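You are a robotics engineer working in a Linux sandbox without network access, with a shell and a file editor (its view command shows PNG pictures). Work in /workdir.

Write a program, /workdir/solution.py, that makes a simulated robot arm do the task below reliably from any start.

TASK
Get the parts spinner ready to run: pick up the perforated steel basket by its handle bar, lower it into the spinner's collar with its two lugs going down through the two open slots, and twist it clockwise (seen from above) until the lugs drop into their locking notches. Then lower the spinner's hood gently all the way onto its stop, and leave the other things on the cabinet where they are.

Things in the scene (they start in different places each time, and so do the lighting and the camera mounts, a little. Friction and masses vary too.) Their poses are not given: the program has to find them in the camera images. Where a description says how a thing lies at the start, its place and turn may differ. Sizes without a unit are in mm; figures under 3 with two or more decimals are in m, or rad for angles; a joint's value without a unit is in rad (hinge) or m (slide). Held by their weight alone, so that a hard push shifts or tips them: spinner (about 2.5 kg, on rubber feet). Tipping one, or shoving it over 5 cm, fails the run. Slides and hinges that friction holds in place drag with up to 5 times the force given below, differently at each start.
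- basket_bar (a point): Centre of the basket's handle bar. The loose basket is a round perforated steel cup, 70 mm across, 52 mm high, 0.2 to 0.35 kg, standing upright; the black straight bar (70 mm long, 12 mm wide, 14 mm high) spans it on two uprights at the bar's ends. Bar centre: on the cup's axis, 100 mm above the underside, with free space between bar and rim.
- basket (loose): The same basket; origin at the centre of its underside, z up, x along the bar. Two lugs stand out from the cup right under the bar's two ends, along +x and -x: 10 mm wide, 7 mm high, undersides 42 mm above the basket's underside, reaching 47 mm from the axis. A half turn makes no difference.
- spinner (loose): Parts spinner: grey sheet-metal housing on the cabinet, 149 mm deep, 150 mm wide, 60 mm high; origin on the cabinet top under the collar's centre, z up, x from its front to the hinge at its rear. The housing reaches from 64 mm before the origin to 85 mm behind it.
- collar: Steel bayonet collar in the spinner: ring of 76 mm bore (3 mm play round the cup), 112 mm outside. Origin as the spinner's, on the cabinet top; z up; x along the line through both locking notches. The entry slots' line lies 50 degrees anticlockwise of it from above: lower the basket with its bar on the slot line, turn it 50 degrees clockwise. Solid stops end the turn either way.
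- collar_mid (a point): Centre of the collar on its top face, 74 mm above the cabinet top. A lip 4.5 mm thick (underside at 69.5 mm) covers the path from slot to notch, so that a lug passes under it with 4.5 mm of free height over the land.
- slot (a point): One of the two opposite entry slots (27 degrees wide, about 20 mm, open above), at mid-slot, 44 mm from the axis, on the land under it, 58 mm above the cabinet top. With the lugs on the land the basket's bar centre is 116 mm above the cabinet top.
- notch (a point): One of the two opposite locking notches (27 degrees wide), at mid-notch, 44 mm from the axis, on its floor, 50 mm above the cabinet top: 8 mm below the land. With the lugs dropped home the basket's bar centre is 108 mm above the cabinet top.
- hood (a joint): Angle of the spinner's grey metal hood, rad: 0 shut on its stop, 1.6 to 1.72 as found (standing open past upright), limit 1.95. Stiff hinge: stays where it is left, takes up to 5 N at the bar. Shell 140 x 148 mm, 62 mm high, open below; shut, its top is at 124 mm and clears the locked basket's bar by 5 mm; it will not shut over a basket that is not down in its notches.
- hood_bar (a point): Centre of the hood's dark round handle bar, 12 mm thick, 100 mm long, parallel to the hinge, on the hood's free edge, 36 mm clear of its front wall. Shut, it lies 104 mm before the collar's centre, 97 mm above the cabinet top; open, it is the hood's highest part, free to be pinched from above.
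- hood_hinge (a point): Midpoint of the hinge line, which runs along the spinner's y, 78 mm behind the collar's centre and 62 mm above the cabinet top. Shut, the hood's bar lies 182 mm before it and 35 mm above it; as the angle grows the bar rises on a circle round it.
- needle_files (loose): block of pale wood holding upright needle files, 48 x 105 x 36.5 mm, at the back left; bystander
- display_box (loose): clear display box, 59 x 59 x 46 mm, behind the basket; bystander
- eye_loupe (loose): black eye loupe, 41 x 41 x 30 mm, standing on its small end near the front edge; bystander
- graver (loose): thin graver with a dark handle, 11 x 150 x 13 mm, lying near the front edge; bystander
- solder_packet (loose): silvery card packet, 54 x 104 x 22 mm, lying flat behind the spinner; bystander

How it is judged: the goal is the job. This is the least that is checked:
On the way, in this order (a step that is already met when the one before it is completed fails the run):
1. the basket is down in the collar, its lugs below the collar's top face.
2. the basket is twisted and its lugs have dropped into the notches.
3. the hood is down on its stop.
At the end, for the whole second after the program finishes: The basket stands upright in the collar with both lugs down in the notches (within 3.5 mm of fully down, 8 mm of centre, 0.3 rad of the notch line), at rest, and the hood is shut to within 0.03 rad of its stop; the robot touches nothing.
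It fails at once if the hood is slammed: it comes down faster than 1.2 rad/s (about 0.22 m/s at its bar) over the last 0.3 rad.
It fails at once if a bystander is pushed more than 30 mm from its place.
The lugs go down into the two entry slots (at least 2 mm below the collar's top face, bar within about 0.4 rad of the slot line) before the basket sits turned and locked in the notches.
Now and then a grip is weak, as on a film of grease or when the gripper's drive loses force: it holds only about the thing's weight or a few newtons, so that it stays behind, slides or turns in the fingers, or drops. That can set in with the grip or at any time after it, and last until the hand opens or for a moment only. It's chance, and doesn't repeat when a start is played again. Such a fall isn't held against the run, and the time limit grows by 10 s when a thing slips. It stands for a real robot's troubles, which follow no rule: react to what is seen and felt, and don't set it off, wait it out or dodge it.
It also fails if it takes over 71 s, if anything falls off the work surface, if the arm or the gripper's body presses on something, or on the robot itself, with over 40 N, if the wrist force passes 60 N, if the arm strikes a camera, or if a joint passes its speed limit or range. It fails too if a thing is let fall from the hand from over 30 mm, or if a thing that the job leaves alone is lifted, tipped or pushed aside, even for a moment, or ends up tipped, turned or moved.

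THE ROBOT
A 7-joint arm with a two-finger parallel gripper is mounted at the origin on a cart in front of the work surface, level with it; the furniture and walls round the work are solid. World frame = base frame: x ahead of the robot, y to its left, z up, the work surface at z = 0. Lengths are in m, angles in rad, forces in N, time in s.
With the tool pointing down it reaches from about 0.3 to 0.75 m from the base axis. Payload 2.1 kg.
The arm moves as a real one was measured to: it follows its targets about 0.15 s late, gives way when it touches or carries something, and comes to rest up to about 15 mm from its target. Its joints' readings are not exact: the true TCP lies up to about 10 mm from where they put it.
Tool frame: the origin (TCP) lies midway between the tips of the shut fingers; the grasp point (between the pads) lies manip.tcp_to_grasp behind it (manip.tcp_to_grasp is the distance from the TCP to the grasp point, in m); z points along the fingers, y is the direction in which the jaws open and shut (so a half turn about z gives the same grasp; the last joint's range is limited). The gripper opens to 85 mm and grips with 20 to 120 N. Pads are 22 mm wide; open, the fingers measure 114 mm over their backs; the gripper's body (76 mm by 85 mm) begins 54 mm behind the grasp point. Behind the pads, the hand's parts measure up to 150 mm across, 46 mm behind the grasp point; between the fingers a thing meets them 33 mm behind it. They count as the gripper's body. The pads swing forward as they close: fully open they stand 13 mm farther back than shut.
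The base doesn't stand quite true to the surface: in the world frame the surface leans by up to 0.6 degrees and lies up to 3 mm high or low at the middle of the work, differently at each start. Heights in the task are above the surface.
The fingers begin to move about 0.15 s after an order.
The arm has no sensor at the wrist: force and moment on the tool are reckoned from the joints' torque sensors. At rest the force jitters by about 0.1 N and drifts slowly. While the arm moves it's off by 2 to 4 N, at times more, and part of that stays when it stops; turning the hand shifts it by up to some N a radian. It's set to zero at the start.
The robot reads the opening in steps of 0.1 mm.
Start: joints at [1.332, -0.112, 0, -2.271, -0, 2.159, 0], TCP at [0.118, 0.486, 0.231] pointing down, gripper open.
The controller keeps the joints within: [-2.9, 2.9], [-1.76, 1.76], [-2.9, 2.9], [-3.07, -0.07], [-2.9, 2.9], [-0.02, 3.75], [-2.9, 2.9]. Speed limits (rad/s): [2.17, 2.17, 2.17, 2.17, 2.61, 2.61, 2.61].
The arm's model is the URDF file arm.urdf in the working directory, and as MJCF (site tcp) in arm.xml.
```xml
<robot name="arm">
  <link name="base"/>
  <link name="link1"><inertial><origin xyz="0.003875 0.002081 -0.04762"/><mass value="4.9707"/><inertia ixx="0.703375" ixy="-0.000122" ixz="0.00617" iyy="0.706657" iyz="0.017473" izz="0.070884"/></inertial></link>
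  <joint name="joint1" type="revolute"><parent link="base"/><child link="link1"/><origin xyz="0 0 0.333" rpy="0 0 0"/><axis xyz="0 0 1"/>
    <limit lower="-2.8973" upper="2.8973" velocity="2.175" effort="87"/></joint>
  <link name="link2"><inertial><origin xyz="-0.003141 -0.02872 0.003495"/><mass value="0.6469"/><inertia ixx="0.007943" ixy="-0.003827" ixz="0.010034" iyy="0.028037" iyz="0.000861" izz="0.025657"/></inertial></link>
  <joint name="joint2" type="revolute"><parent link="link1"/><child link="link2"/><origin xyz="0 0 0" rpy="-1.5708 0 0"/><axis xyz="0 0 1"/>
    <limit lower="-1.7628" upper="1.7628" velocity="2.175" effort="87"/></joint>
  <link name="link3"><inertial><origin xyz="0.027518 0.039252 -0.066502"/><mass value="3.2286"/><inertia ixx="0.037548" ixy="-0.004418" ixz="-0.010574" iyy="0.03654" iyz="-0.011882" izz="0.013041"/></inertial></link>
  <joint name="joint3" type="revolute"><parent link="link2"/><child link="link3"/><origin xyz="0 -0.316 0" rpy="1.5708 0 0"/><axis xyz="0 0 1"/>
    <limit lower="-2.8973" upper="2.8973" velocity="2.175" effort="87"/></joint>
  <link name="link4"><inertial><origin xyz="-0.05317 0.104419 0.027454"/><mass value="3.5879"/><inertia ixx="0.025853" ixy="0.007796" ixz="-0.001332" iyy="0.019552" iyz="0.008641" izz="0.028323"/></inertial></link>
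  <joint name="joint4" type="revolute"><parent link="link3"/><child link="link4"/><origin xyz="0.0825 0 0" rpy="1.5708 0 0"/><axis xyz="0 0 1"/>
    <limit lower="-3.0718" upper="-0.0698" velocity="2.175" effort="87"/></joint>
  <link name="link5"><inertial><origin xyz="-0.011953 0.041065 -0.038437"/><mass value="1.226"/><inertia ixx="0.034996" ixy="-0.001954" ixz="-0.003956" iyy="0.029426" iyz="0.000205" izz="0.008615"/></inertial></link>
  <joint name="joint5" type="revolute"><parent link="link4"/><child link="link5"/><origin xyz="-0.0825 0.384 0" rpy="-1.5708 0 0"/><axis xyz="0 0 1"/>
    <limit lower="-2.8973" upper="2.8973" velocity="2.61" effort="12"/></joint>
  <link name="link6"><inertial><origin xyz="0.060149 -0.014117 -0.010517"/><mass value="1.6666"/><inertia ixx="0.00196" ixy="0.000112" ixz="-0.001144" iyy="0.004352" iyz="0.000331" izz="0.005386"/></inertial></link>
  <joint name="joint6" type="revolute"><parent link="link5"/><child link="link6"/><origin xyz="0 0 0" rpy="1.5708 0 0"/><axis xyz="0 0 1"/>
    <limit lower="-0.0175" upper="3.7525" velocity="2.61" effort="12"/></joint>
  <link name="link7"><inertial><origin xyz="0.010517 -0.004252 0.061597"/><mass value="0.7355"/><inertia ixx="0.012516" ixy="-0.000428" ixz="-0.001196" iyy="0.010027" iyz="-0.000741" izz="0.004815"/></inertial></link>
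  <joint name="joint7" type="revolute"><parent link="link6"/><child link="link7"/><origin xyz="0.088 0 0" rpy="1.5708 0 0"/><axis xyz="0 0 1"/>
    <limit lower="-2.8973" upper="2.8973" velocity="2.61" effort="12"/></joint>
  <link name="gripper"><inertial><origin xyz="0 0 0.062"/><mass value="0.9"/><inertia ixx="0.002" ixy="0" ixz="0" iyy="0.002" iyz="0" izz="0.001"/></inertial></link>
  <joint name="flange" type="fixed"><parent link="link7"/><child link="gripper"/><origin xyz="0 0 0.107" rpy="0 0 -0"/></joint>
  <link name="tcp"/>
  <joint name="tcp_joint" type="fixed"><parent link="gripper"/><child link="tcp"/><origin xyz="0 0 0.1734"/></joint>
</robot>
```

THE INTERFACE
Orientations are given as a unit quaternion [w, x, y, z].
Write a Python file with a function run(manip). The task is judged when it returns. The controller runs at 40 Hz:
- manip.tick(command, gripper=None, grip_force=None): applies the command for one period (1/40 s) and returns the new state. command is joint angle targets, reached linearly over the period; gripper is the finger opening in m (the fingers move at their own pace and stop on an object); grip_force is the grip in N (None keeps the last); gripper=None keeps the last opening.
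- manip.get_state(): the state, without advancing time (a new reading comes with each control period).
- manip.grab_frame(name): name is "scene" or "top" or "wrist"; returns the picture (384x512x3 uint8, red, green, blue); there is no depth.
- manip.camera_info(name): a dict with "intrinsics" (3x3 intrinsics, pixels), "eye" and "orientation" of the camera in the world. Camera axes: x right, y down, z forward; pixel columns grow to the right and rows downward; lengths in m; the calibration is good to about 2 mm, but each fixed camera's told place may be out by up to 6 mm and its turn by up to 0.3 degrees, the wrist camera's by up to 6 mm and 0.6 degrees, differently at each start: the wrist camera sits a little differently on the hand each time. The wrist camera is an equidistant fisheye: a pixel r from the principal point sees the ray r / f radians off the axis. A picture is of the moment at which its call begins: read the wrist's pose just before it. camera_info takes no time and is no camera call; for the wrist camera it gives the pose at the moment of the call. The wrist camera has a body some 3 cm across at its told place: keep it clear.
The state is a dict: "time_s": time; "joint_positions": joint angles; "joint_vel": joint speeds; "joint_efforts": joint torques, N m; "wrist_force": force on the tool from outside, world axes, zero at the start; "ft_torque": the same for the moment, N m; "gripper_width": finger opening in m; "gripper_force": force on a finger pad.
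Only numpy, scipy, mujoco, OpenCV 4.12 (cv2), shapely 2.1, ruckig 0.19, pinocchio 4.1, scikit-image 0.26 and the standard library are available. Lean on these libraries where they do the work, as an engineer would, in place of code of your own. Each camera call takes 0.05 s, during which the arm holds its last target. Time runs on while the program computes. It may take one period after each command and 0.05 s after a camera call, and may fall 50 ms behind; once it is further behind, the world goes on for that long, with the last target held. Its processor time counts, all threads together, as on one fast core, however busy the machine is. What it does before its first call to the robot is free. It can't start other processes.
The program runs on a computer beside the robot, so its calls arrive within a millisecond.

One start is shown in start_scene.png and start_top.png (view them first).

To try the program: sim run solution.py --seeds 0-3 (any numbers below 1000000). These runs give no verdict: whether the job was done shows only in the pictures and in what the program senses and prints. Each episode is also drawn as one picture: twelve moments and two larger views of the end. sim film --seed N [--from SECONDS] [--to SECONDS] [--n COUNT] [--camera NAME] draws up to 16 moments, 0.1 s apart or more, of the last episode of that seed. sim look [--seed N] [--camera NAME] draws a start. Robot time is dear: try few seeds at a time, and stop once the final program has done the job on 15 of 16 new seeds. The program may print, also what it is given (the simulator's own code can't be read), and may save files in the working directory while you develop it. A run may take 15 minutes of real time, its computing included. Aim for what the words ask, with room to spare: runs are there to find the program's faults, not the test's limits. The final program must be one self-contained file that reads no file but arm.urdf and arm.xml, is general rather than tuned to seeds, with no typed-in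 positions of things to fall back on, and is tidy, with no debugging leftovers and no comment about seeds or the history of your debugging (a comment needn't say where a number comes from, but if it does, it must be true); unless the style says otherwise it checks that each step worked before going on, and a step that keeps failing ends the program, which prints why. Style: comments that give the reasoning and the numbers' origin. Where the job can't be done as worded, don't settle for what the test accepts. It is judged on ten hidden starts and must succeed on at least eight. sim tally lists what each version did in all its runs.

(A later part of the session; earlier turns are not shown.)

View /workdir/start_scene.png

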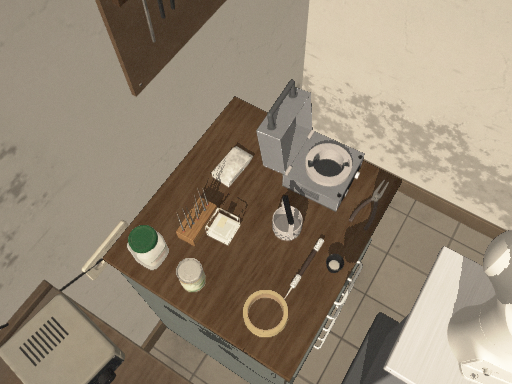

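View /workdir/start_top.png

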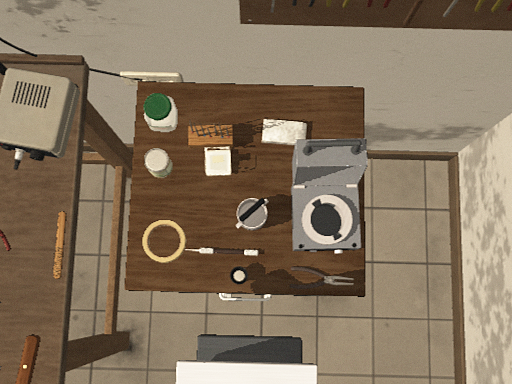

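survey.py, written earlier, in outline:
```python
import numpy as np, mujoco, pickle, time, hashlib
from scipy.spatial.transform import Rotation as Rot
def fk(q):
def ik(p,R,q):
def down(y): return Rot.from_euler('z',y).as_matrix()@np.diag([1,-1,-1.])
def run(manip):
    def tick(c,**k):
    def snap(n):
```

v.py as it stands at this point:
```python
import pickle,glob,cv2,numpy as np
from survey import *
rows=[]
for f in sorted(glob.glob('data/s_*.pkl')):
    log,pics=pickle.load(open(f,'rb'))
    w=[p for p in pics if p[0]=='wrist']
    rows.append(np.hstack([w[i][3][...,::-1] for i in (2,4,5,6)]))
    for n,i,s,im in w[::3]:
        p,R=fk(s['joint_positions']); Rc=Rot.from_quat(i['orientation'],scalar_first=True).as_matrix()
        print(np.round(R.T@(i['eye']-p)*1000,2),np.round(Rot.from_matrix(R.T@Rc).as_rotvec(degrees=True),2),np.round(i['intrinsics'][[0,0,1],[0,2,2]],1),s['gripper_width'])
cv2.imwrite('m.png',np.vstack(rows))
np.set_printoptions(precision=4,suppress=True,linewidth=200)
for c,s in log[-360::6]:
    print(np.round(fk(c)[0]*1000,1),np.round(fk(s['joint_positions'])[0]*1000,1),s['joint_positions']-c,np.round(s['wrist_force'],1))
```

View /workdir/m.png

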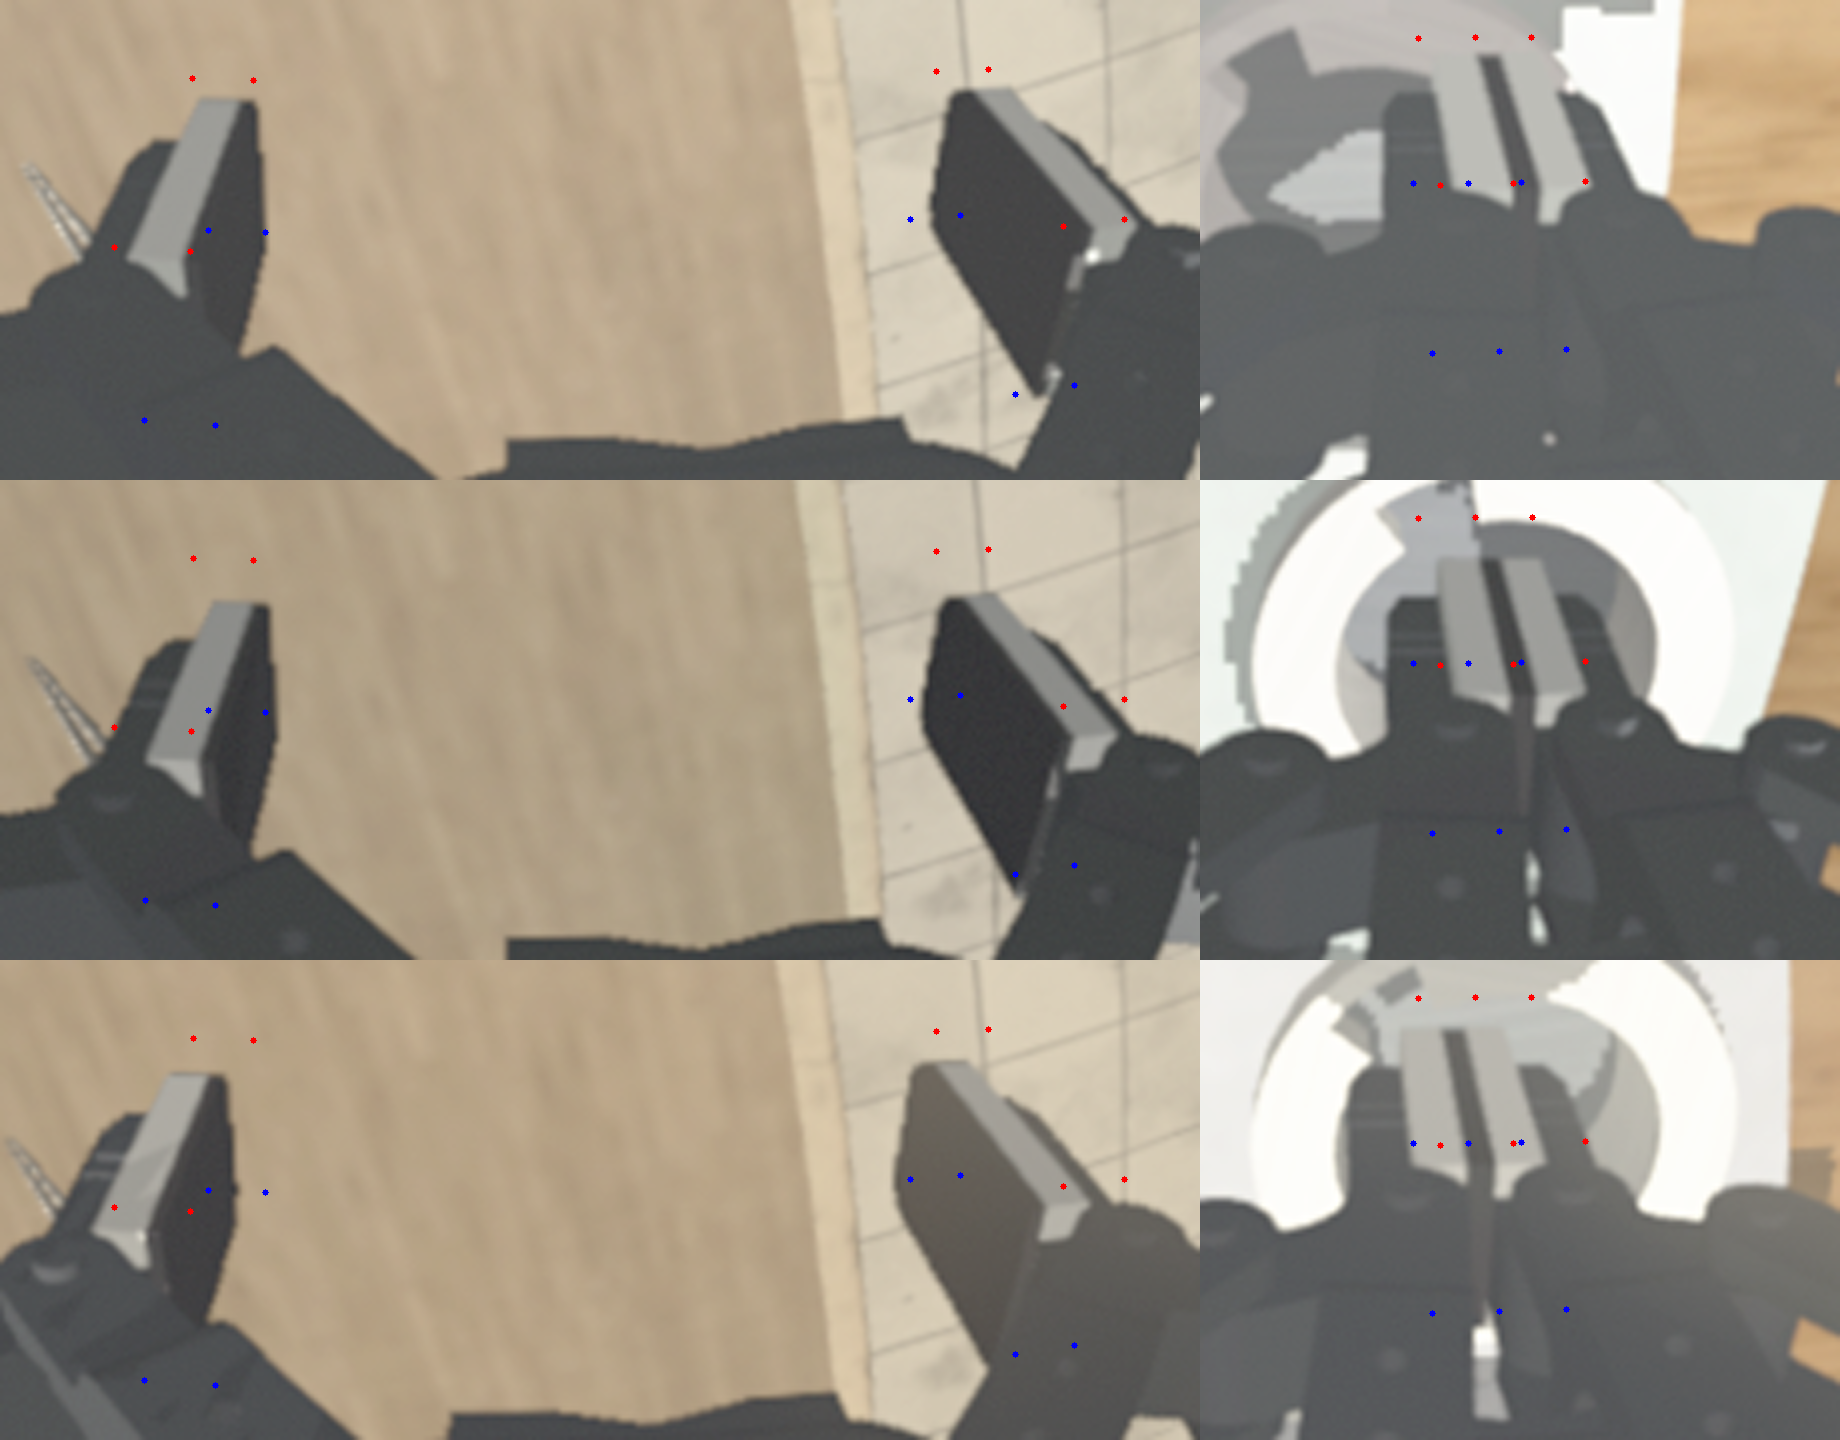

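```bash
cd /workdir; mkdir -p src; cat > src/vision.py <<'E'
# ---------------------------------------------------------------------------
# Shapes
# ---------------------------------------------------------------------------

def pose(xyz=(0, 0, 0), yaw=0.0, lean=(0, 0)):
    """4x4 pose: turned by yaw about z, then leant by a horizontal rotation vector."""
    T = np.eye(4)
    T[:3, :3] = (cv2.Rodrigues(np.array([lean[0], lean[1], 0.0]))[0]
                 @ cv2.Rodrigues(np.array([0.0, 0.0, yaw]))[0])
    T[:3, 3] = xyz
    return T


def apply(T, points):
    return np.asarray(points) @ T[:3, :3].T + T[:3, 3]


def heading(T):
    return np.arctan2(T[1, 0], T[0, 0])


def half_turn(angle):
    """The angle brought into +-90 degrees: bar, lugs and slots repeat every half turn."""
    return (angle + np.pi / 2) % np.pi - np.pi / 2


def along(a, b, step=0.003):
    """Points about `step` apart on the segment a-b, and the segment's direction at each."""
    a, b = np.asarray(a, float), np.asarray(b, float)
    length = np.linalg.norm(b - a)
    n = max(1, round(length / step))
    return a + np.outer((np.arange(n) + 0.5) / n, b - a), np.tile((b - a) / length, (n, 1))


class Lines:
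    """Edges that are there from every side, such as the rim of a hole. They hide nothing."""

    def __init__(self, *polylines, step=0.003):
        pieces = [along(a, b, step) for line in polylines for a, b in zip(line, line[1:])]
        self.points, self.tangents = map(np.vstack, zip(*pieces))

    def edges(self, eye):
        return self.points, self.tangents

    def hides(self, eye, points):
        return np.zeros(len(points), bool)


class Solid:
    """A convex body. It shows its outline and sharp creases, and hides what is behind it."""

    def __init__(self, corners, step=0.003, drawn=True):
        hull = ConvexHull(corners)
        self.planes = np.unique(hull.equations.round(7), axis=0)
        self.drawn = drawn
        rows = []
        for face, neighbours in enumerate(hull.neighbors):
            for k, other in enumerate(neighbours):
                n1, n2 = hull.equations[[face, other], :3]
                if other > face and n1 @ n2 < 0.9999:
                    p, t = along(*hull.points[np.delete(hull.simplices[face], k)], step)
                    rows.append((p, t, np.tile(n1, (len(p), 1)), np.tile(n2, (len(p), 1))))
        self.points, self.tangents, self.n1, self.n2 = map(np.vstack, zip(*rows))
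        self.sharp = (self.n1 * self.n2).sum(1) < 0.5

    def edges(self, eye):
        front1, front2 = (((eye - self.points) * n).sum(1) > 0 for n in (self.n1, self.n2))
        seen = ((front1 != front2) | (front1 & self.sharp)) & self.drawn
        return self.points[seen], self.tangents[seen]

    def hides(self, eye, points):
        """Clip each line of sight by the faces, moved in 0.4 mm so that own edges stay seen."""
        start = self.planes[:, :3] @ eye + self.planes[:, 3] + 0.0004
        slope = (points - eye) @ self.planes[:, :3].T + 1e-12
        crossing = -start / slope
        enter = np.where(slope < 0, crossing, 0).max(1, initial=0)
        leave = np.where(slope > 0, crossing, 1).min(1, initial=1)
        return enter < leave


def box(xs, ys, zs, **options):
    """A box between the given bounds, in mm."""
    return Solid(np.array(list(product(xs, ys, zs))) / 1000, **options)


def arc(radius, z, start=0.0, stop=360.0, n=49):
    """Points on a level circle; mm and degrees in, m out."""
    a = np.radians(np.linspace(start, stop, n))
    return np.c_[radius * np.cos(a), radius * np.sin(a), np.full(n, z)] / 1000


def rod(axis, half_length, centre, half_sizes, corner):
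    """A straight bar along x or y whose section is a rectangle with round corners, in mm."""
    a = np.radians(np.arange(7.5, 360, 15))
    unit = np.c_[np.cos(a), np.sin(a)]
    section = np.sign(unit) * (np.array(half_sizes) - corner) + corner * unit
    ends = [np.insert(section, axis, end, axis=1) for end in (-half_length, half_length)]
    return Solid((np.vstack(ends) + centre) / 1000, step=0.002)


# Sizes are the task's. Those it leaves out were read off wrist pictures: the uprights, the
# rounding of the basket's bar, the slots' outer radius, the housing's two screws, the pads.
BASKET = [
    Solid(np.vstack([arc(35, 0), arc(35, 52)])),
    rod(0, 35, (0, 0, 100), (6, 7), 3),
    *(box((s * 35, s * 47), (-5, 5), (42, 49), step=0.002) for s in (-1, 1)),
    *(box((s * 31, s * 35), (-5, 5), (52, 93), drawn=False) for s in (-1, 1)),
]
COLLAR = [  # x along the slot line
    Solid(np.vstack([arc(56, 60), arc(56, 74)])),
    Lines(*(np.vstack([arc(38, 74, a - 166.5, a - 13.5, 25), arc(50, 74, a - 13.5, a + 13.5, 5),
                       arc(38, 74, a + 13.5, a + 13.5, 1)]) for a in (0, 180)), step=0.002),
]
HOUSING = [
    box((-64, 85), (-75, 75), (0, 60), step=0.006),
    Lines(*(arc(4, 61, n=13) + (-0.053, y, 0) for y in (-0.062, 0.062))),
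]
HOOD = [  # origin at the hinge, drawn shut
    box((-140, 0), (-74, 74), (0, 62), step=0.006),
    rod(1, 50, (-182, 0, 35), (6, 6), 6),
]


def finger_parts(width):
    """In the tool frame: the pads' edges, and blocks that cover the fingers and their links."""
    inner = 500 * width
    tip = -13 * (width / MAX_OPENING) ** 2  # the pads swing back 13 mm on an arc as they open
    heel = tip - 37.5
    edges, blocks = [], []
    for s in (-1, 1):
        rubber, steel, back = s * inner, s * (inner + 1.3), s * (inner + 7.5)
        edges.append(Lines(
            np.array([(-10, rubber, tip), (11, rubber, tip), (11, rubber, heel + 12)]) / 1000,
            np.array([(-11, steel, heel), (-11, steel, tip), (-11, back, tip),
                      (-11, back, heel)]) / 1000, step=0.0015))
        blocks.append(box((-13, 13), (s * (inner - 1.5), s * (inner + 17)), (heel, tip + 1.5),
                          step=1, drawn=False))
        blocks.append(box((-21, 21), (s * (inner - 12), s * 78), (-110, heel + 1),
                          step=1, drawn=False))
    blocks.append(box((-39, 39), (-45, 45), (-125, -75), step=1, drawn=False))
    return edges, blocks


# A model turns a vector of parameters into a list of (parts, pose). The first six are always
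# x, y, z, yaw and the lean about x and y.

def frame(x):
    return pose(x[:3], x[3], x[4:6])


def basket_model(x):
    return [(BASKET, frame(x))]


def spinner_model(x):
    """x[6] is the slot line's angle in the spinner."""
    return [(HOUSING, frame(x)), (COLLAR, frame(x) @ pose(yaw=x[6]))]


def hood_frame(x):
    """x[7] is the hood's angle."""
    return frame(x) @ pose(HINGE, lean=(0, x[7]))


def hood_model(x):
    return [(HOOD, hood_frame(x))]


# ---------------------------------------------------------------------------
# Fitting shapes to pictures
# ---------------------------------------------------------------------------

def lookup(image, uv):
    """The image's values at pixel positions of shape (rows, columns, 2)."""
    return cv2.remap(image, uv.astype(np.float32), None, cv2.INTER_LINEAR)


class View:
    """One picture, the camera that took it, and the known things that block its sight."""

    def __init__(self, image, info, fisheye=False):
        self.image = image
        self.K = np.asarray(info["intrinsics"])
        self.eye = np.array(info["eye"], float)
        self.R = Rotation.from_quat(info["orientation"], scalar_first=True).as_matrix()
        self.fisheye = fisheye
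        self.blockers = []
        # The square root evens out the contrast of edges in light and in shadow.
        self.tone = cv2.GaussianBlur(np.sqrt(image.astype(np.float32) / 255), (0, 0), 0.6)

    def project(self, points):
        c = (points - self.eye) @ self.R
        if self.fisheye:
            r = np.hypot(c[..., :1], c[..., 1:2]) + 1e-12
            scale = np.arctan2(r, c[..., 2:]) / r
        else:
            scale = 1 / c[..., 2:]
        return c[..., :2] * scale * self.K[0, 0] + self.K[:2, 2]

    @cached_property
    def grain(self):
        """Edge direction as (cos, sin) of twice its angle; weak edges count less than 1."""
        gx, gy = (cv2.Sobel(self.tone, cv2.CV_32F, *d, scale=1 / 8) for d in ((1, 0), (0, 1)))
        xx, xy, yy = (np.einsum("ijk,ijk->ij", *pair) for pair in ((gx, gx), (gx, gy), (gy, gy)))
        field = np.dstack([xx - yy, 2 * xy]) / (xx + yy + 0.03 ** 2)[..., None]
        return cv2.GaussianBlur(field, (0, 0), 1.5 if self.fisheye else 0.7)

    def outline(self, placed):
        """The visible edge points of a model: part number, own and world place, image normal."""
        rows = []
        for k, (parts, T) in enumerate(placed):
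            eye = apply(np.linalg.inv(T), self.eye)
            for part in parts:
                p, t = part.edges(eye)
                rows.append((np.full(len(p), k), p, apply(T, p), t @ T[:3, :3].T))
        group, own, world, tangent = map(np.concatenate, zip(*rows))
        uv = self.project(world)
        step = self.project(world + 0.001 * tangent) - uv
        seen = np.all((uv > 6) & (uv < np.array(self.image.shape[1::-1]) - 6), axis=1)
        for parts, T in placed + self.blockers:
            inverse = np.linalg.inv(T)
            for part in parts:
                seen[seen] = ~part.hides(apply(inverse, self.eye), apply(inverse, world[seen]))
        normal = step[:, ::-1] * (1, -1) / (np.linalg.norm(step, axis=1, keepdims=True) + 1e-9)
        return group[seen], own[seen], world[seen], normal[seen]

    def agreement(self, placed, shifts):
        """For each shift of the model, how well its edges run along the picture's (at most 1)."""
        _, _, world, normal = self.outline(placed)
        if len(world) < MIN_POINTS:
            return np.zeros(len(shifts))
        world, (nx, ny) = world[::2], normal[::2].T
        grain = lookup(self.grain, self.project(world + shifts[:, None]))
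        return (grain[..., 0] @ (nx * nx - ny * ny) + grain[..., 1] @ (2 * nx * ny)) / len(world)

    def nearest_edges(self, uv, normal, reach):
        """Distance (pixels) along each normal to the best edge in reach, and its weight."""
        offsets = np.arange(-reach - 1, reach + 1.1, 0.5)
        profile = lookup(self.tone, uv[:, None] + offsets[:, None] * normal[:, None])
        slope = np.linalg.norm(profile[:, 2:] - profile[:, :-2], axis=2)
        before, here, after = slope[:, :-2], slope[:, 1:-1], slope[:, 2:]
        offsets = offsets[2:-2]
        # An edge counts in full from a contrast of some 10 grey levels a pixel; noise is below 2.
        weight = np.clip((here - 0.008) / 0.04, 0, 1) * ((here >= before) & (here > after))
        best = np.argmax(weight * np.exp(-(offsets / reach) ** 2), axis=1)
        pick = np.arange(len(uv)), best
        bend = np.minimum(before[pick] - 2 * here[pick] + after[pick], -1e-6)
        fraction = np.clip(0.25 * (before[pick] - after[pick]) / bend, -0.25, 0.25)
        return offsets[best] + fraction, weight[pick]

    def plan(self, xs, ys, z):
        """The picture laid onto the level plane z: brightness, and greyness (wood is 0)."""
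        grid = np.stack([*np.meshgrid(xs, ys, indexing="ij"), np.full((len(xs), len(ys)), z)], -1)
        rgb = lookup(self.image, self.project(grid)).astype(np.float32)
        high, low = rgb.max(2), rgb.min(2)
        # In the pictures the wood's saturation is 0.5 or more, the metal's below 0.15.
        return high / 255, np.clip((0.4 - (high - low) / (high + 10)) / 0.2, 0, 1)


def shift_grid(reach, step, heights=(0.0,)):
    span = np.arange(-round(reach / step), round(reach / step) + 1) * step
    return np.array(list(product(span, span, heights)))


def search(views, model, guesses, shifts):
    """Try every guess at every shift; return the best parameters and their agreement."""
    best, best_score = None, -np.inf
    for guess in guesses:
        score = np.mean([view.agreement(model(guess), shifts) for view in views], axis=0)
        if score.max() > best_score:
            best, best_score = np.array(guess, float), score.max()
            best[:3] += shifts[score.argmax()]
    return best, best_score


def varied(x, index, changes):
    return [x + change * np.eye(len(x))[index] for change in changes]


def fit(view, model, start, spread, reaches=(5, 4, 3, 2, 2), prior=None):
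    """Pull the model's edges onto the picture's by robust Gauss-Newton steps.

    `spread` is how far each parameter may plausibly lie from `prior` (0 holds it). Returns the
    parameters and the support: the share of the visible outline with an edge within a pixel.
    """
    x, spread = np.array(start, float), np.asarray(spread, float)
    prior = x.copy() if prior is None else prior
    free = np.flatnonzero(spread)
    support = 0.0
    for reach in reaches:
        group, own, world, normal = view.outline(model(x))
        if len(own) < MIN_POINTS:
            return x, 0.0
        uv = view.project(world)
        offset, weight = view.nearest_edges(uv, normal, reach)
        J = np.empty((len(own), len(free)))
        for column, index in enumerate(free):
            T = np.array([T for _, T in model(varied(x, index, [1e-4])[0])])[group]
            moved = np.einsum("nij,nj->ni", T[:, :3, :3], own) + T[:, :3, 3]
            J[:, column] = ((view.project(moved) - uv) * normal).sum(1) / 1e-4
        step = np.zeros(len(free))
        for _ in range(5):
            # Neighbouring points err alike, so each counts as good to 2 pixels only.
            w = weight / (1 + ((offset - J @ step) / (0.3 * reach)) ** 2) / 2 ** 2
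            pull = 1 / spread[free] ** 2
            step = np.linalg.solve((J.T * w) @ J + np.diag(pull),
                                   (J.T * w) @ offset + pull * (prior - x)[free])
        x[free] += step
        support = np.mean((np.abs(offset - J @ step) < 1) & (weight > 0.2))
    return x, support


def mount_error(view, tool, width):
    """Where the wrist camera sits against its told place, in the tool frame, from the pads."""
    edges, _ = finger_parts(width)

    def model(x):
        return [(edges, tool @ pose(x))]

    shifts = shift_grid(0.008, 0.001, np.linspace(-0.008, 0.008, 9))
    best = shifts[view.agreement(model(np.zeros(3)), shifts @ tool[:3, :3].T).argmax()]
    x, support = fit(view, model, best, [0.01] * 3, reaches=(3, 2, 2))
    return -x, support


# ---------------------------------------------------------------------------
# First sight, in the fixed cameras (good to about 10 mm)
# ---------------------------------------------------------------------------

CELL = 0.003
PLAN_X = np.arange(0.25, 0.85, CELL)  # all that the arm can reach of the cabinet, and a margin
PLAN_Y = np.arange(-0.40, 0.40, CELL)


def ring_mean(image, inner, outer):
    span = np.arange(-25, 26) * CELL
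    r = np.hypot(*np.meshgrid(span, span))
    kernel = ((r >= inner) & (r <= outer)).astype(np.float32)
    return cv2.filter2D(image, -1, kernel / kernel.sum())


def peaks(score, count):
    found = peak_local_max(score, min_distance=10, num_peaks=count, exclude_border=False)
    return [(PLAN_X[i], PLAN_Y[j]) for i, j in found]


def sight_spinner(top):
    """The collar is a bright ring round a darker hole, all grey; the edges then give the turns."""
    light, grey = top.plan(PLAN_X, PLAN_Y, COLLAR_TOP)
    score = ((ring_mean(light, 0.040, 0.054) - ring_mean(light, 0, 0.034))
             * ring_mean(grey, 0, 0.062) ** 4)
    fits = []
    for place in peaks(score, 2):
        x = np.array([*place, 0, 0, 0, 0, 0, HOOD_OPEN])
        x, _ = search([top], lambda x: spinner_model(x)[:1],
                      varied(x, 3, np.radians(np.arange(-45, 46, 3))), shift_grid(0.006, 0.002))
        x, _ = search([top], lambda x: spinner_model(x)[1:],
                      varied(x, 6, np.radians(np.arange(-90, 90, 5))), shift_grid(0.004, 0.002))
        fits.append(fit(top, spinner_model, x, [0.01, 0.01, 0, 0.1, 0, 0, 0.1, 0], (2, 2)))
    return max(fits, key=lambda found: found[1])


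def sight_basket(top, scene):
    """Grey discs of the cup's size are candidates; the basket is the one with a black bar."""
    _, grey = top.plan(PLAN_X, PLAN_Y, CUP_HEIGHT)
    score = ring_mean(grey, 0, 0.034) - 0.7 * ring_mean(grey, 0.042, 0.052)
    shifts = shift_grid(0.012, 0.003)
    bar = along((-0.03, 0, BAR_HEIGHT + 0.004), (0.03, 0, BAR_HEIGHT + 0.004), 0.005)[0]
    yaws = np.radians(np.arange(-90, 90, 7.5))
    bars = np.array([apply(pose(yaw=yaw), bar) for yaw in yaws])
    found = []
    for place in peaks(score, 8):
        # The cameras disagree by up to 20 mm, so each finds its own shift; the turn is shared.
        points = (bars[:, None] + shifts[:, None] + (*place, 0)).reshape(-1, len(bar), 3)
        darkness = sum((1 - lookup(view.tone, view.project(points))[..., 0]).mean(1)
                       .reshape(len(yaws), -1).max(1) for view in (top, scene))
        x = np.array([*place, 0, yaws[darkness.argmax()], 0, 0])
        guesses = varied(x, 3, (-0.15, 0, 0.15))
        x, seen_top = search([top], basket_model, guesses, shift_grid(0.009, 0.0015))
        _, seen_scene = search([scene], basket_model, [x], shift_grid(0.02, 0.002))
        found.append((x, (seen_top + seen_scene) / 2))
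    return sorted(found, key=lambda item: -item[1])
E
cat > src/head.py <<'E'
from functools import cached_property
from itertools import product

import cv2
import mujoco
import numpy as np
from scipy.spatial import ConvexHull
from scipy.spatial.transform import Rotation
from skimage.feature import peak_local_max
MAX_OPENING=.085; HINGE=(.078,0,.062); MIN_POINTS=30; COLLAR_TOP=.074; HOOD_OPEN=1.66; CUP_HEIGHT=.052; BAR_HEIGHT=.1
E
cat > tv.py <<'E'
import pickle,glob,time,sys
exec(open('src/head.py').read()+open('src/vision.py').read())
from survey import fk
np.set_printoptions(precision=4,suppress=True,linewidth=200)
def draw(v,placed,size=640,half=None):
    _,_,w,_=v.outline(placed); uv=v.project(w); c=(uv.min(0)+uv.max(0))/2; h=half or (uv.max(0)-uv.min(0)).max()/2+8
    s=size/2/h; M=np.array([[s,0,size/2-s*c[0]],[0,s,size/2-s*c[1]]])
    im=cv2.warpAffine(v.image[...,::-1],M,(size,size),flags=cv2.INTER_CUBIC)
    for u in uv@M[:,:2].T+M[:,2]: cv2.circle(im,tuple((u*16).astype(int)),20,(0,0,255),-1,cv2.LINE_AA,4)
    return im
def wv(pic,err):
    n,i,s,im=pic; p,R=fk(s['joint_positions']); T=np.eye(4);T[:3,:3]=R;T[:3,3]=p
    v=View(im,i,True); v.eye+=R@err; v.blockers=[(finger_parts(s['gripper_width'])[1],T)]; return v,T,s['gripper_width']
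if __name__=='__main__':
  rows=[]
  for f in sorted(glob.glob('data/s_*.pkl')):
    P=pickle.load(open(f,'rb'))[1]; top=View(P[0][3],P[0][1]);scene=View(P[1][3],P[1][1]);W=P[2:9]
    t=time.time();sp,s=sight_spinner(top);print('SP',sp,s,time.time()-t)
    t=time.time();B=sight_basket(top,scene);b=B[0][0];print('B',b,np.array([x[1] for x in B]),time.time()-t)
    for k in (1,2,6,0):
        v,T,w=wv(W[k],np.zeros(3));v.blockers=[];t=time.time();err,s=mount_error(v,T,w);print('mount',k,err*1000,s,time.time()-t)
    r=[]
    for k in (1,2,3):
        v,T,w=wv(W[k],err);t=time.time();x,sc=search([v],basket_model,varied(b,3,(-.12,0,.12)),shift_grid(.024,.003,(-.006,.006)))
        x,s=fit(v,basket_model,x,[.01,.01,.01,.1,.015,.015]);print(' b',k,x,sc,s,time.time()-t)
        if k==2:r.append(draw(v,basket_model(x)))
    for k in (2,4,5,6):
        v,T,w=wv(W[k],err);t=time.time();x,sc=search([v],spinner_model,[sp],shift_grid(.024,.003,(-.006,.006)))
        x,s=fit(v,spinner_model,x,[.01,.01,.01,.1,.015,.015,.1,0]);print(' s',k,x,sc,s,time.time()-t)
        if k in(2,6):r.append(draw(v,spinner_model(x)))
    rows.append(np.hstack(r))
  cv2.imwrite('m.png',np.vstack(rows))
E
OMP_NUM_THREADS=1 python tv.py
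```

View /workdir/m.png

```text
SP [ 0.5466 -0.1581  0.      0.019   0.      0.      0.5366  1.66  ] 0.8971774193548387 0.10195279121398926
B [ 0.5275  0.032   0.     -0.6545  0.      0.    ] [0.5405 0.2359 0.2164 0.1846 0.1603 0.1514 0.1254 0.0999] 0.11057233810424805
mount 1 [0.0047 0.972  2.2019] 0.7647058823529411 0.030396699905395508
mount 2 [-0.2438  1.0261  2.4855] 0.6235294117647059 0.021051645278930664
mount 6 [0.5034 1.0321 2.3267] 0.7176470588235294 0.021405696868896484
mount 0 [0.4157 0.9992 3.2212] 0.6941176470588235 0.020989418029785156
 b 1 [ 0.5362  0.027  -0.0002 -0.6359 -0.0014 -0.01  ] 0.42523484685628515 0.7562724014336918 0.030671119689941406
 b 2 [ 0.5348  0.029  -0.0008 -0.6211 -0.0016 -0.0111] 0.4127209589378342 0.6866952789699571 0.02841782569885254
 b 3 [ 0.5358  0.0301 -0.0034 -0.6314 -0.0042 -0.0177] 0.37871233237660784 0.7831325301204819 0.02780604362487793
 s 2 [ 0.5549 -0.1599  0.004   0.0432 -0.0112 -0.0155  0.5193  1.66  ] 0.5146214916228952 0.8589743589743589 0.020823955535888672
 s 4 [ 0.5498 -0.1636 -0.0023  0.0156 -0.003  -0.0056  0.5441  1.66  ] 0.32932992727351745 0.7090301003344481 0.020546436309814453
 s 5 [ 0.5501 -0.1609 -0.0015  0.0298 -0.001  -0.0114  0.5325  1.66  ] 0.2808824181708425 0.7329842931937173 0.01804637908935547
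 s 6 [ 0.5498 -0.161  -0.0002  0.036  -0.0058 -0.0137  0.526   1.66  ] 0.2980381843846282 0.7751004016064257 0.019649982452392578
SP [ 0.5414 -0.1224  0.     -0.1164  0.      0.      0.5175  1.66  ] 0.9067245119305857 0.08881473541259766
B [ 0.5095  0.0935  0.     -0.5236  0.      0.    ] [0.5633 0.2275 0.2039 0.1604 0.1552 0.148  0.1464 0.1334] 0.10837888717651367
mount 1 [-5.2063  1.6124 -0.492 ] 0.7705882352941177 0.025784730911254883
mount 2 [-5.3457  1.6026 -0.78  ] 0.6941176470588235 0.021585702896118164
mount 6 [-4.8474  1.4243  0.5431] 0.7705882352941177 0.020218372344970703
mount 0 [-4.7466  1.4867  0.7026] 0.7235294117647059 0.020552873611450195
 b 1 [ 0.5112  0.0853 -0.0026 -0.5289 -0.0024 -0.0143] 0.4763194253348948 0.8081761006289309 0.03214216232299805
 b 2 [ 0.5094  0.0866 -0.0013 -0.5164  0.0007 -0.0131] 0.49395162906510287 0.7896825396825397 0.028044939041137695
 b 3 [ 0.5073  0.0855  0.0035 -0.4735  0.0107 -0.0084] 0.46432936760044413 0.8543046357615894 0.02293229103088379
 s 2 [ 0.5435 -0.1304  0.0016 -0.1126 -0.0076 -0.013   0.5288  1.66  ] 0.4232749303557458 0.8686567164179104 0.021451234817504883
 s 4 [ 0.5374 -0.1327  0.0014 -0.1176 -0.0005 -0.005   0.5203  1.66  ] 0.5305737314307869 0.8436482084690554 0.020731449127197266
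 s 5 [ 0.5375 -0.1309  0.0007 -0.1159  0.0001 -0.005   0.5253  1.66  ] 0.47702476309142944 0.8395061728395061 0.018862009048461914
 s 6 [ 0.5378 -0.1309  0.0017 -0.1045  0.0017 -0.0126  0.514   1.66  ] 0.5219075461602237 0.8697183098591549 0.020245075225830078
SP [ 0.5325 -0.1112  0.      0.1236  0.      0.      0.5345  1.66  ] 0.888663967611336 0.08912324905395508
B [0.4615 0.02   0.     0.7854 0.     0.    ] [0.573  0.2098 0.1976 0.1934 0.1527 0.1314 0.1008 0.0744] 0.1069185733795166
mount 1 [-2.9312 -3.2972  1.422 ] 0.6764705882352942 0.022655248641967773
mount 2 [-2.9796 -3.2923  1.2261] 0.6058823529411764 0.02067708969116211
mount 6 [-2.1037 -3.1863  1.245 ] 0.6470588235294118 0.01946234703063965
mount 0 [-2.086  -3.1665  1.5759] 0.6529411764705882 0.020668745040893555
 b 1 [ 0.4735  0.0024  0.0014  0.8097 -0.011  -0.0084] 0.5284172839425424 0.8469387755102041 0.029831647872924805
 b 2 [ 0.472   0.004   0.0005  0.8162 -0.009  -0.01  ] 0.49286259489109135 0.8685121107266436 0.030597925186157227
 b 3 [ 0.4695  0.0083 -0.0078  0.8114  0.0057  0.0051] 0.490097257653474 0.6970684039087948 0.031166553497314453
 s 2 [ 0.5447 -0.1251  0.0068  0.1595 -0.0108 -0.0106  0.5165  1.66  ] 0.4578091550125785 0.711038961038961 0.02120494842529297
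 s 4 [ 0.5389 -0.1291  0.0033  0.1511 -0.0062 -0.0076  0.5185  1.66  ] 0.4490624015237912 0.825503355704698 0.020937204360961914
 s 5 [ 0.539  -0.1267  0.0029  0.1562 -0.0051 -0.011   0.5184  1.66  ] 0.3055823295761842 0.7544642857142857 0.01883721351623535
 s 6 [ 0.5393 -0.1263  0.0029  0.1553 -0.0038 -0.0118  0.5126  1.66  ] 0.3172765710030025 0.7181467181467182 0.019570350646972656
```

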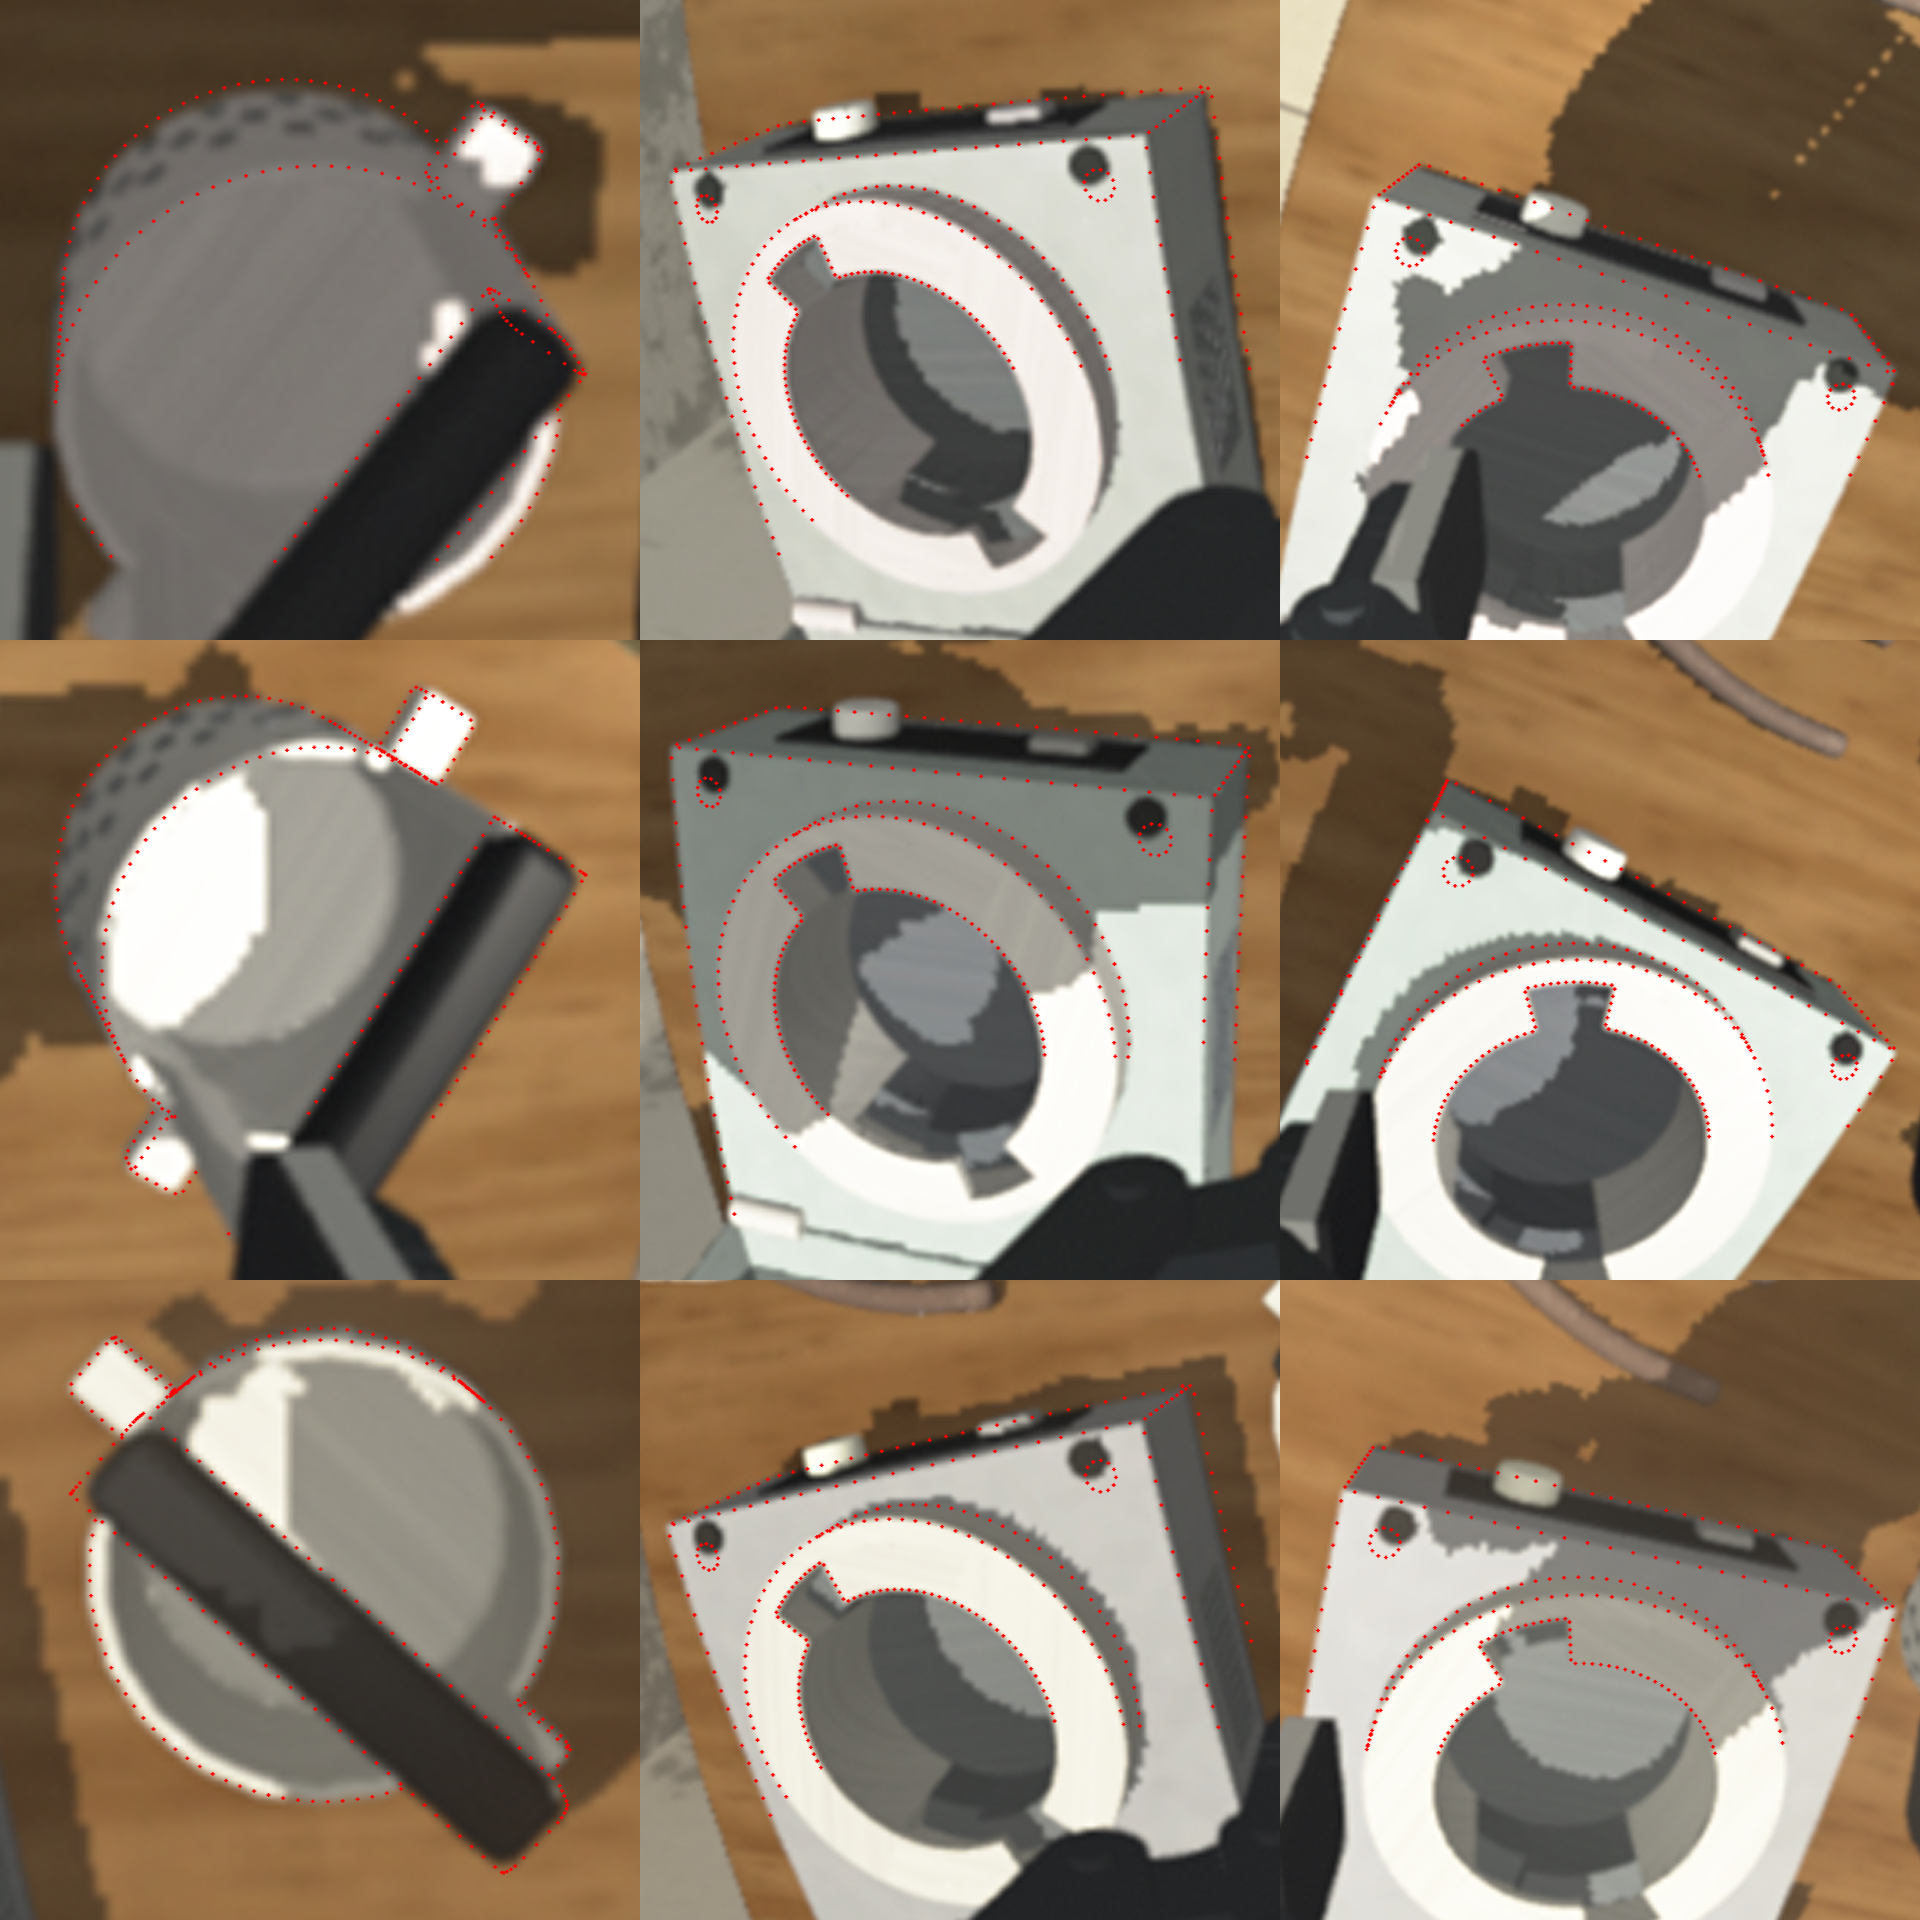

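```bash
cd /workdir; cat > surr.py <<'E'
import numpy as np, mujoco, pickle, glob
np.set_printoptions(precision=3,suppress=True,linewidth=200)
Kq=np.array([40,30,50,25,35,25,10.]);Dq=np.array([4,6,5,5,3,2,1.])
class Surr:
    tcp_to_grasp=.0187
    def __init__(s,q0,fr=(.9,1.5,.65,.7,.8,.83,.34),bias=(.1,1.05,0,-.55,0,-.2,.07),visc=(2,0,2,.6,.5,.6,.15),delay=.058,kx=750):
        s.m=mujoco.MjModel.from_xml_path('arm.xml');s.m.opt.timestep=.0025;s.m.opt.gravity[:]=0;s.m.opt.integrator=3
        s.m.dof_frictionloss[:]=fr;s.m.dof_damping[:]=Dq+visc;s.m.dof_solref[:]=[.005,1];s.m.dof_solimp[:,:2]=.9999
        s.d=mujoco.MjData(s.m);s.d.qpos[:]=q0;s.bias=np.array(bias);s.h=[np.array(q0)]*100;s.n=delay/.0025;s.kx=kx;s.F=np.zeros(3);s.t=0
    def get_state(s): return dict(time_s=s.t,joint_positions=s.d.qpos.copy(),joint_vel=s.d.qvel.copy(),wrist_force=s.F.copy(),gripper_width=.085,gripper_force=0,ft_torque=np.zeros(3))
    def tick(s,c,gripper=None,grip_force=None):
        c0=s.h[-1];m,d=s.m,s.d;J=np.zeros((6,7));n=int(s.n);f=s.n-n
        for k in range(10):
            s.h.append(c0+(c-c0)*(k+1)/10);mujoco.mj_step1(m,d);mujoco.mj_jacBody(m,d,J[:3],J[3:],m.nbody-1)
            e=s.h[-1-n]*(1-f)+f*s.h[-2-n]-d.qpos
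            d.qfrc_applied[:]=Kq*e+J.T@(np.array([s.kx]*3+[15]*3)*(J@e)-np.array([37]*3+[2]*3)*(J@d.qvel))+s.bias+J[:3].T@s.F
            mujoco.mj_step2(m,d)
        s.t+=.025;return s.get_state()
if __name__=='__main__':
    from scipy.optimize import least_squares
    log,_=pickle.load(open(sorted(glob.glob('data/s_*.pkl'))[0],'rb'))
    def res(p):
        S=Surr(log[0][1]['joint_positions'],p[:7],p[7:14],p[14:21],p[21],p[22]);r=[]
        for c,s in log: r.append(S.tick(c)['joint_positions']-s['joint_positions'])
        return np.array(r)
    p0=np.r_[.9,1.5,.65,.7,.8,.83,.34,.1,1.05,0,-.55,0,-.2,.07,2,0,2,.6,.5,.6,.15,.058,750]
    sc=np.r_[[.3]*14,[1]*7,.01,100]
    print(res(p0).std(0)*1000)
    o=least_squares(lambda z:np.r_[res(p0+z*sc).ravel()*100,z*.3],np.zeros(23),diff_step=None,jac=lambda z:np.array([(np.r_[res(p0+(z+.05*e)*sc).ravel()*100,(z+.05*e)*.3]-np.r_[res(p0+(z-.05*e)*sc).ravel()*100,(z-.05*e)*.3])/.1 for e in np.eye(23)]).T,max_nfev=6)
    p=p0+o.x*sc;print(p[:7],p[7:14],p[14:21],p[21:],res(p).std(0)*1000)
E
OMP_NUM_THREADS=1 python surr.py
cat > v3.py <<'E'
from tv import *
P=pickle.load(open(sorted(glob.glob('data/s_*.pkl'))[1],'rb'))[1];W=P[2:9];r=[]
def fp(width):
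    inner=500*width;tip=-13*(width/MAX_OPENING)**2;heel=tip-37.5;b=[]
    for s in(-1,1):
        b.append(box((-12.5,12.5),(s*(inner-1.5),s*(inner+16)),(heel,tip+1.5)))
        b.append(Solid(np.array([(x*k,s*y,z) for k in(-1,1) for x,y,z in((15,inner+3,heel+3),(15,inner+22,heel+3),(21,inner,heel-12),(21,3,-100),(10,75,-80),(15,65,-100))])/1000))
    b.append(box((-21,21),(-45,45),(-125,-82)))
    return b
for k in (0,2,4):
    v,T,w=wv(W[k],np.array([-.005,.0015,0]));v.blockers=[];im=cv2.resize((255*(v.image[...,::-1]/255.)**.6).astype(np.uint8),None,fx=2,fy=2)
    for b in fp(w):
        cv2.polylines(im,[cv2.convexHull((v.project(apply(T,b.points))*2).astype(np.int32))],True,(0,0,255))
    r.append(im[380:])
cv2.imwrite('m.png',np.vstack(r))
E
python v3.py
```

View /workdir/m.png

```text
[1.194 0.696 1.468 0.544 0.019 0.492 3.478]
[0.978 1.542 0.82  0.705 0.8   0.858 0.372] [ 0.075  1.135  0.157 -0.665  0.002 -0.202  0.048] [1.7   0.733 1.021 1.4   0.41  0.166 0.147] [  0.069 787.737] [0.341 0.158 0.181 0.257 0.022 0.194 0.305]
```

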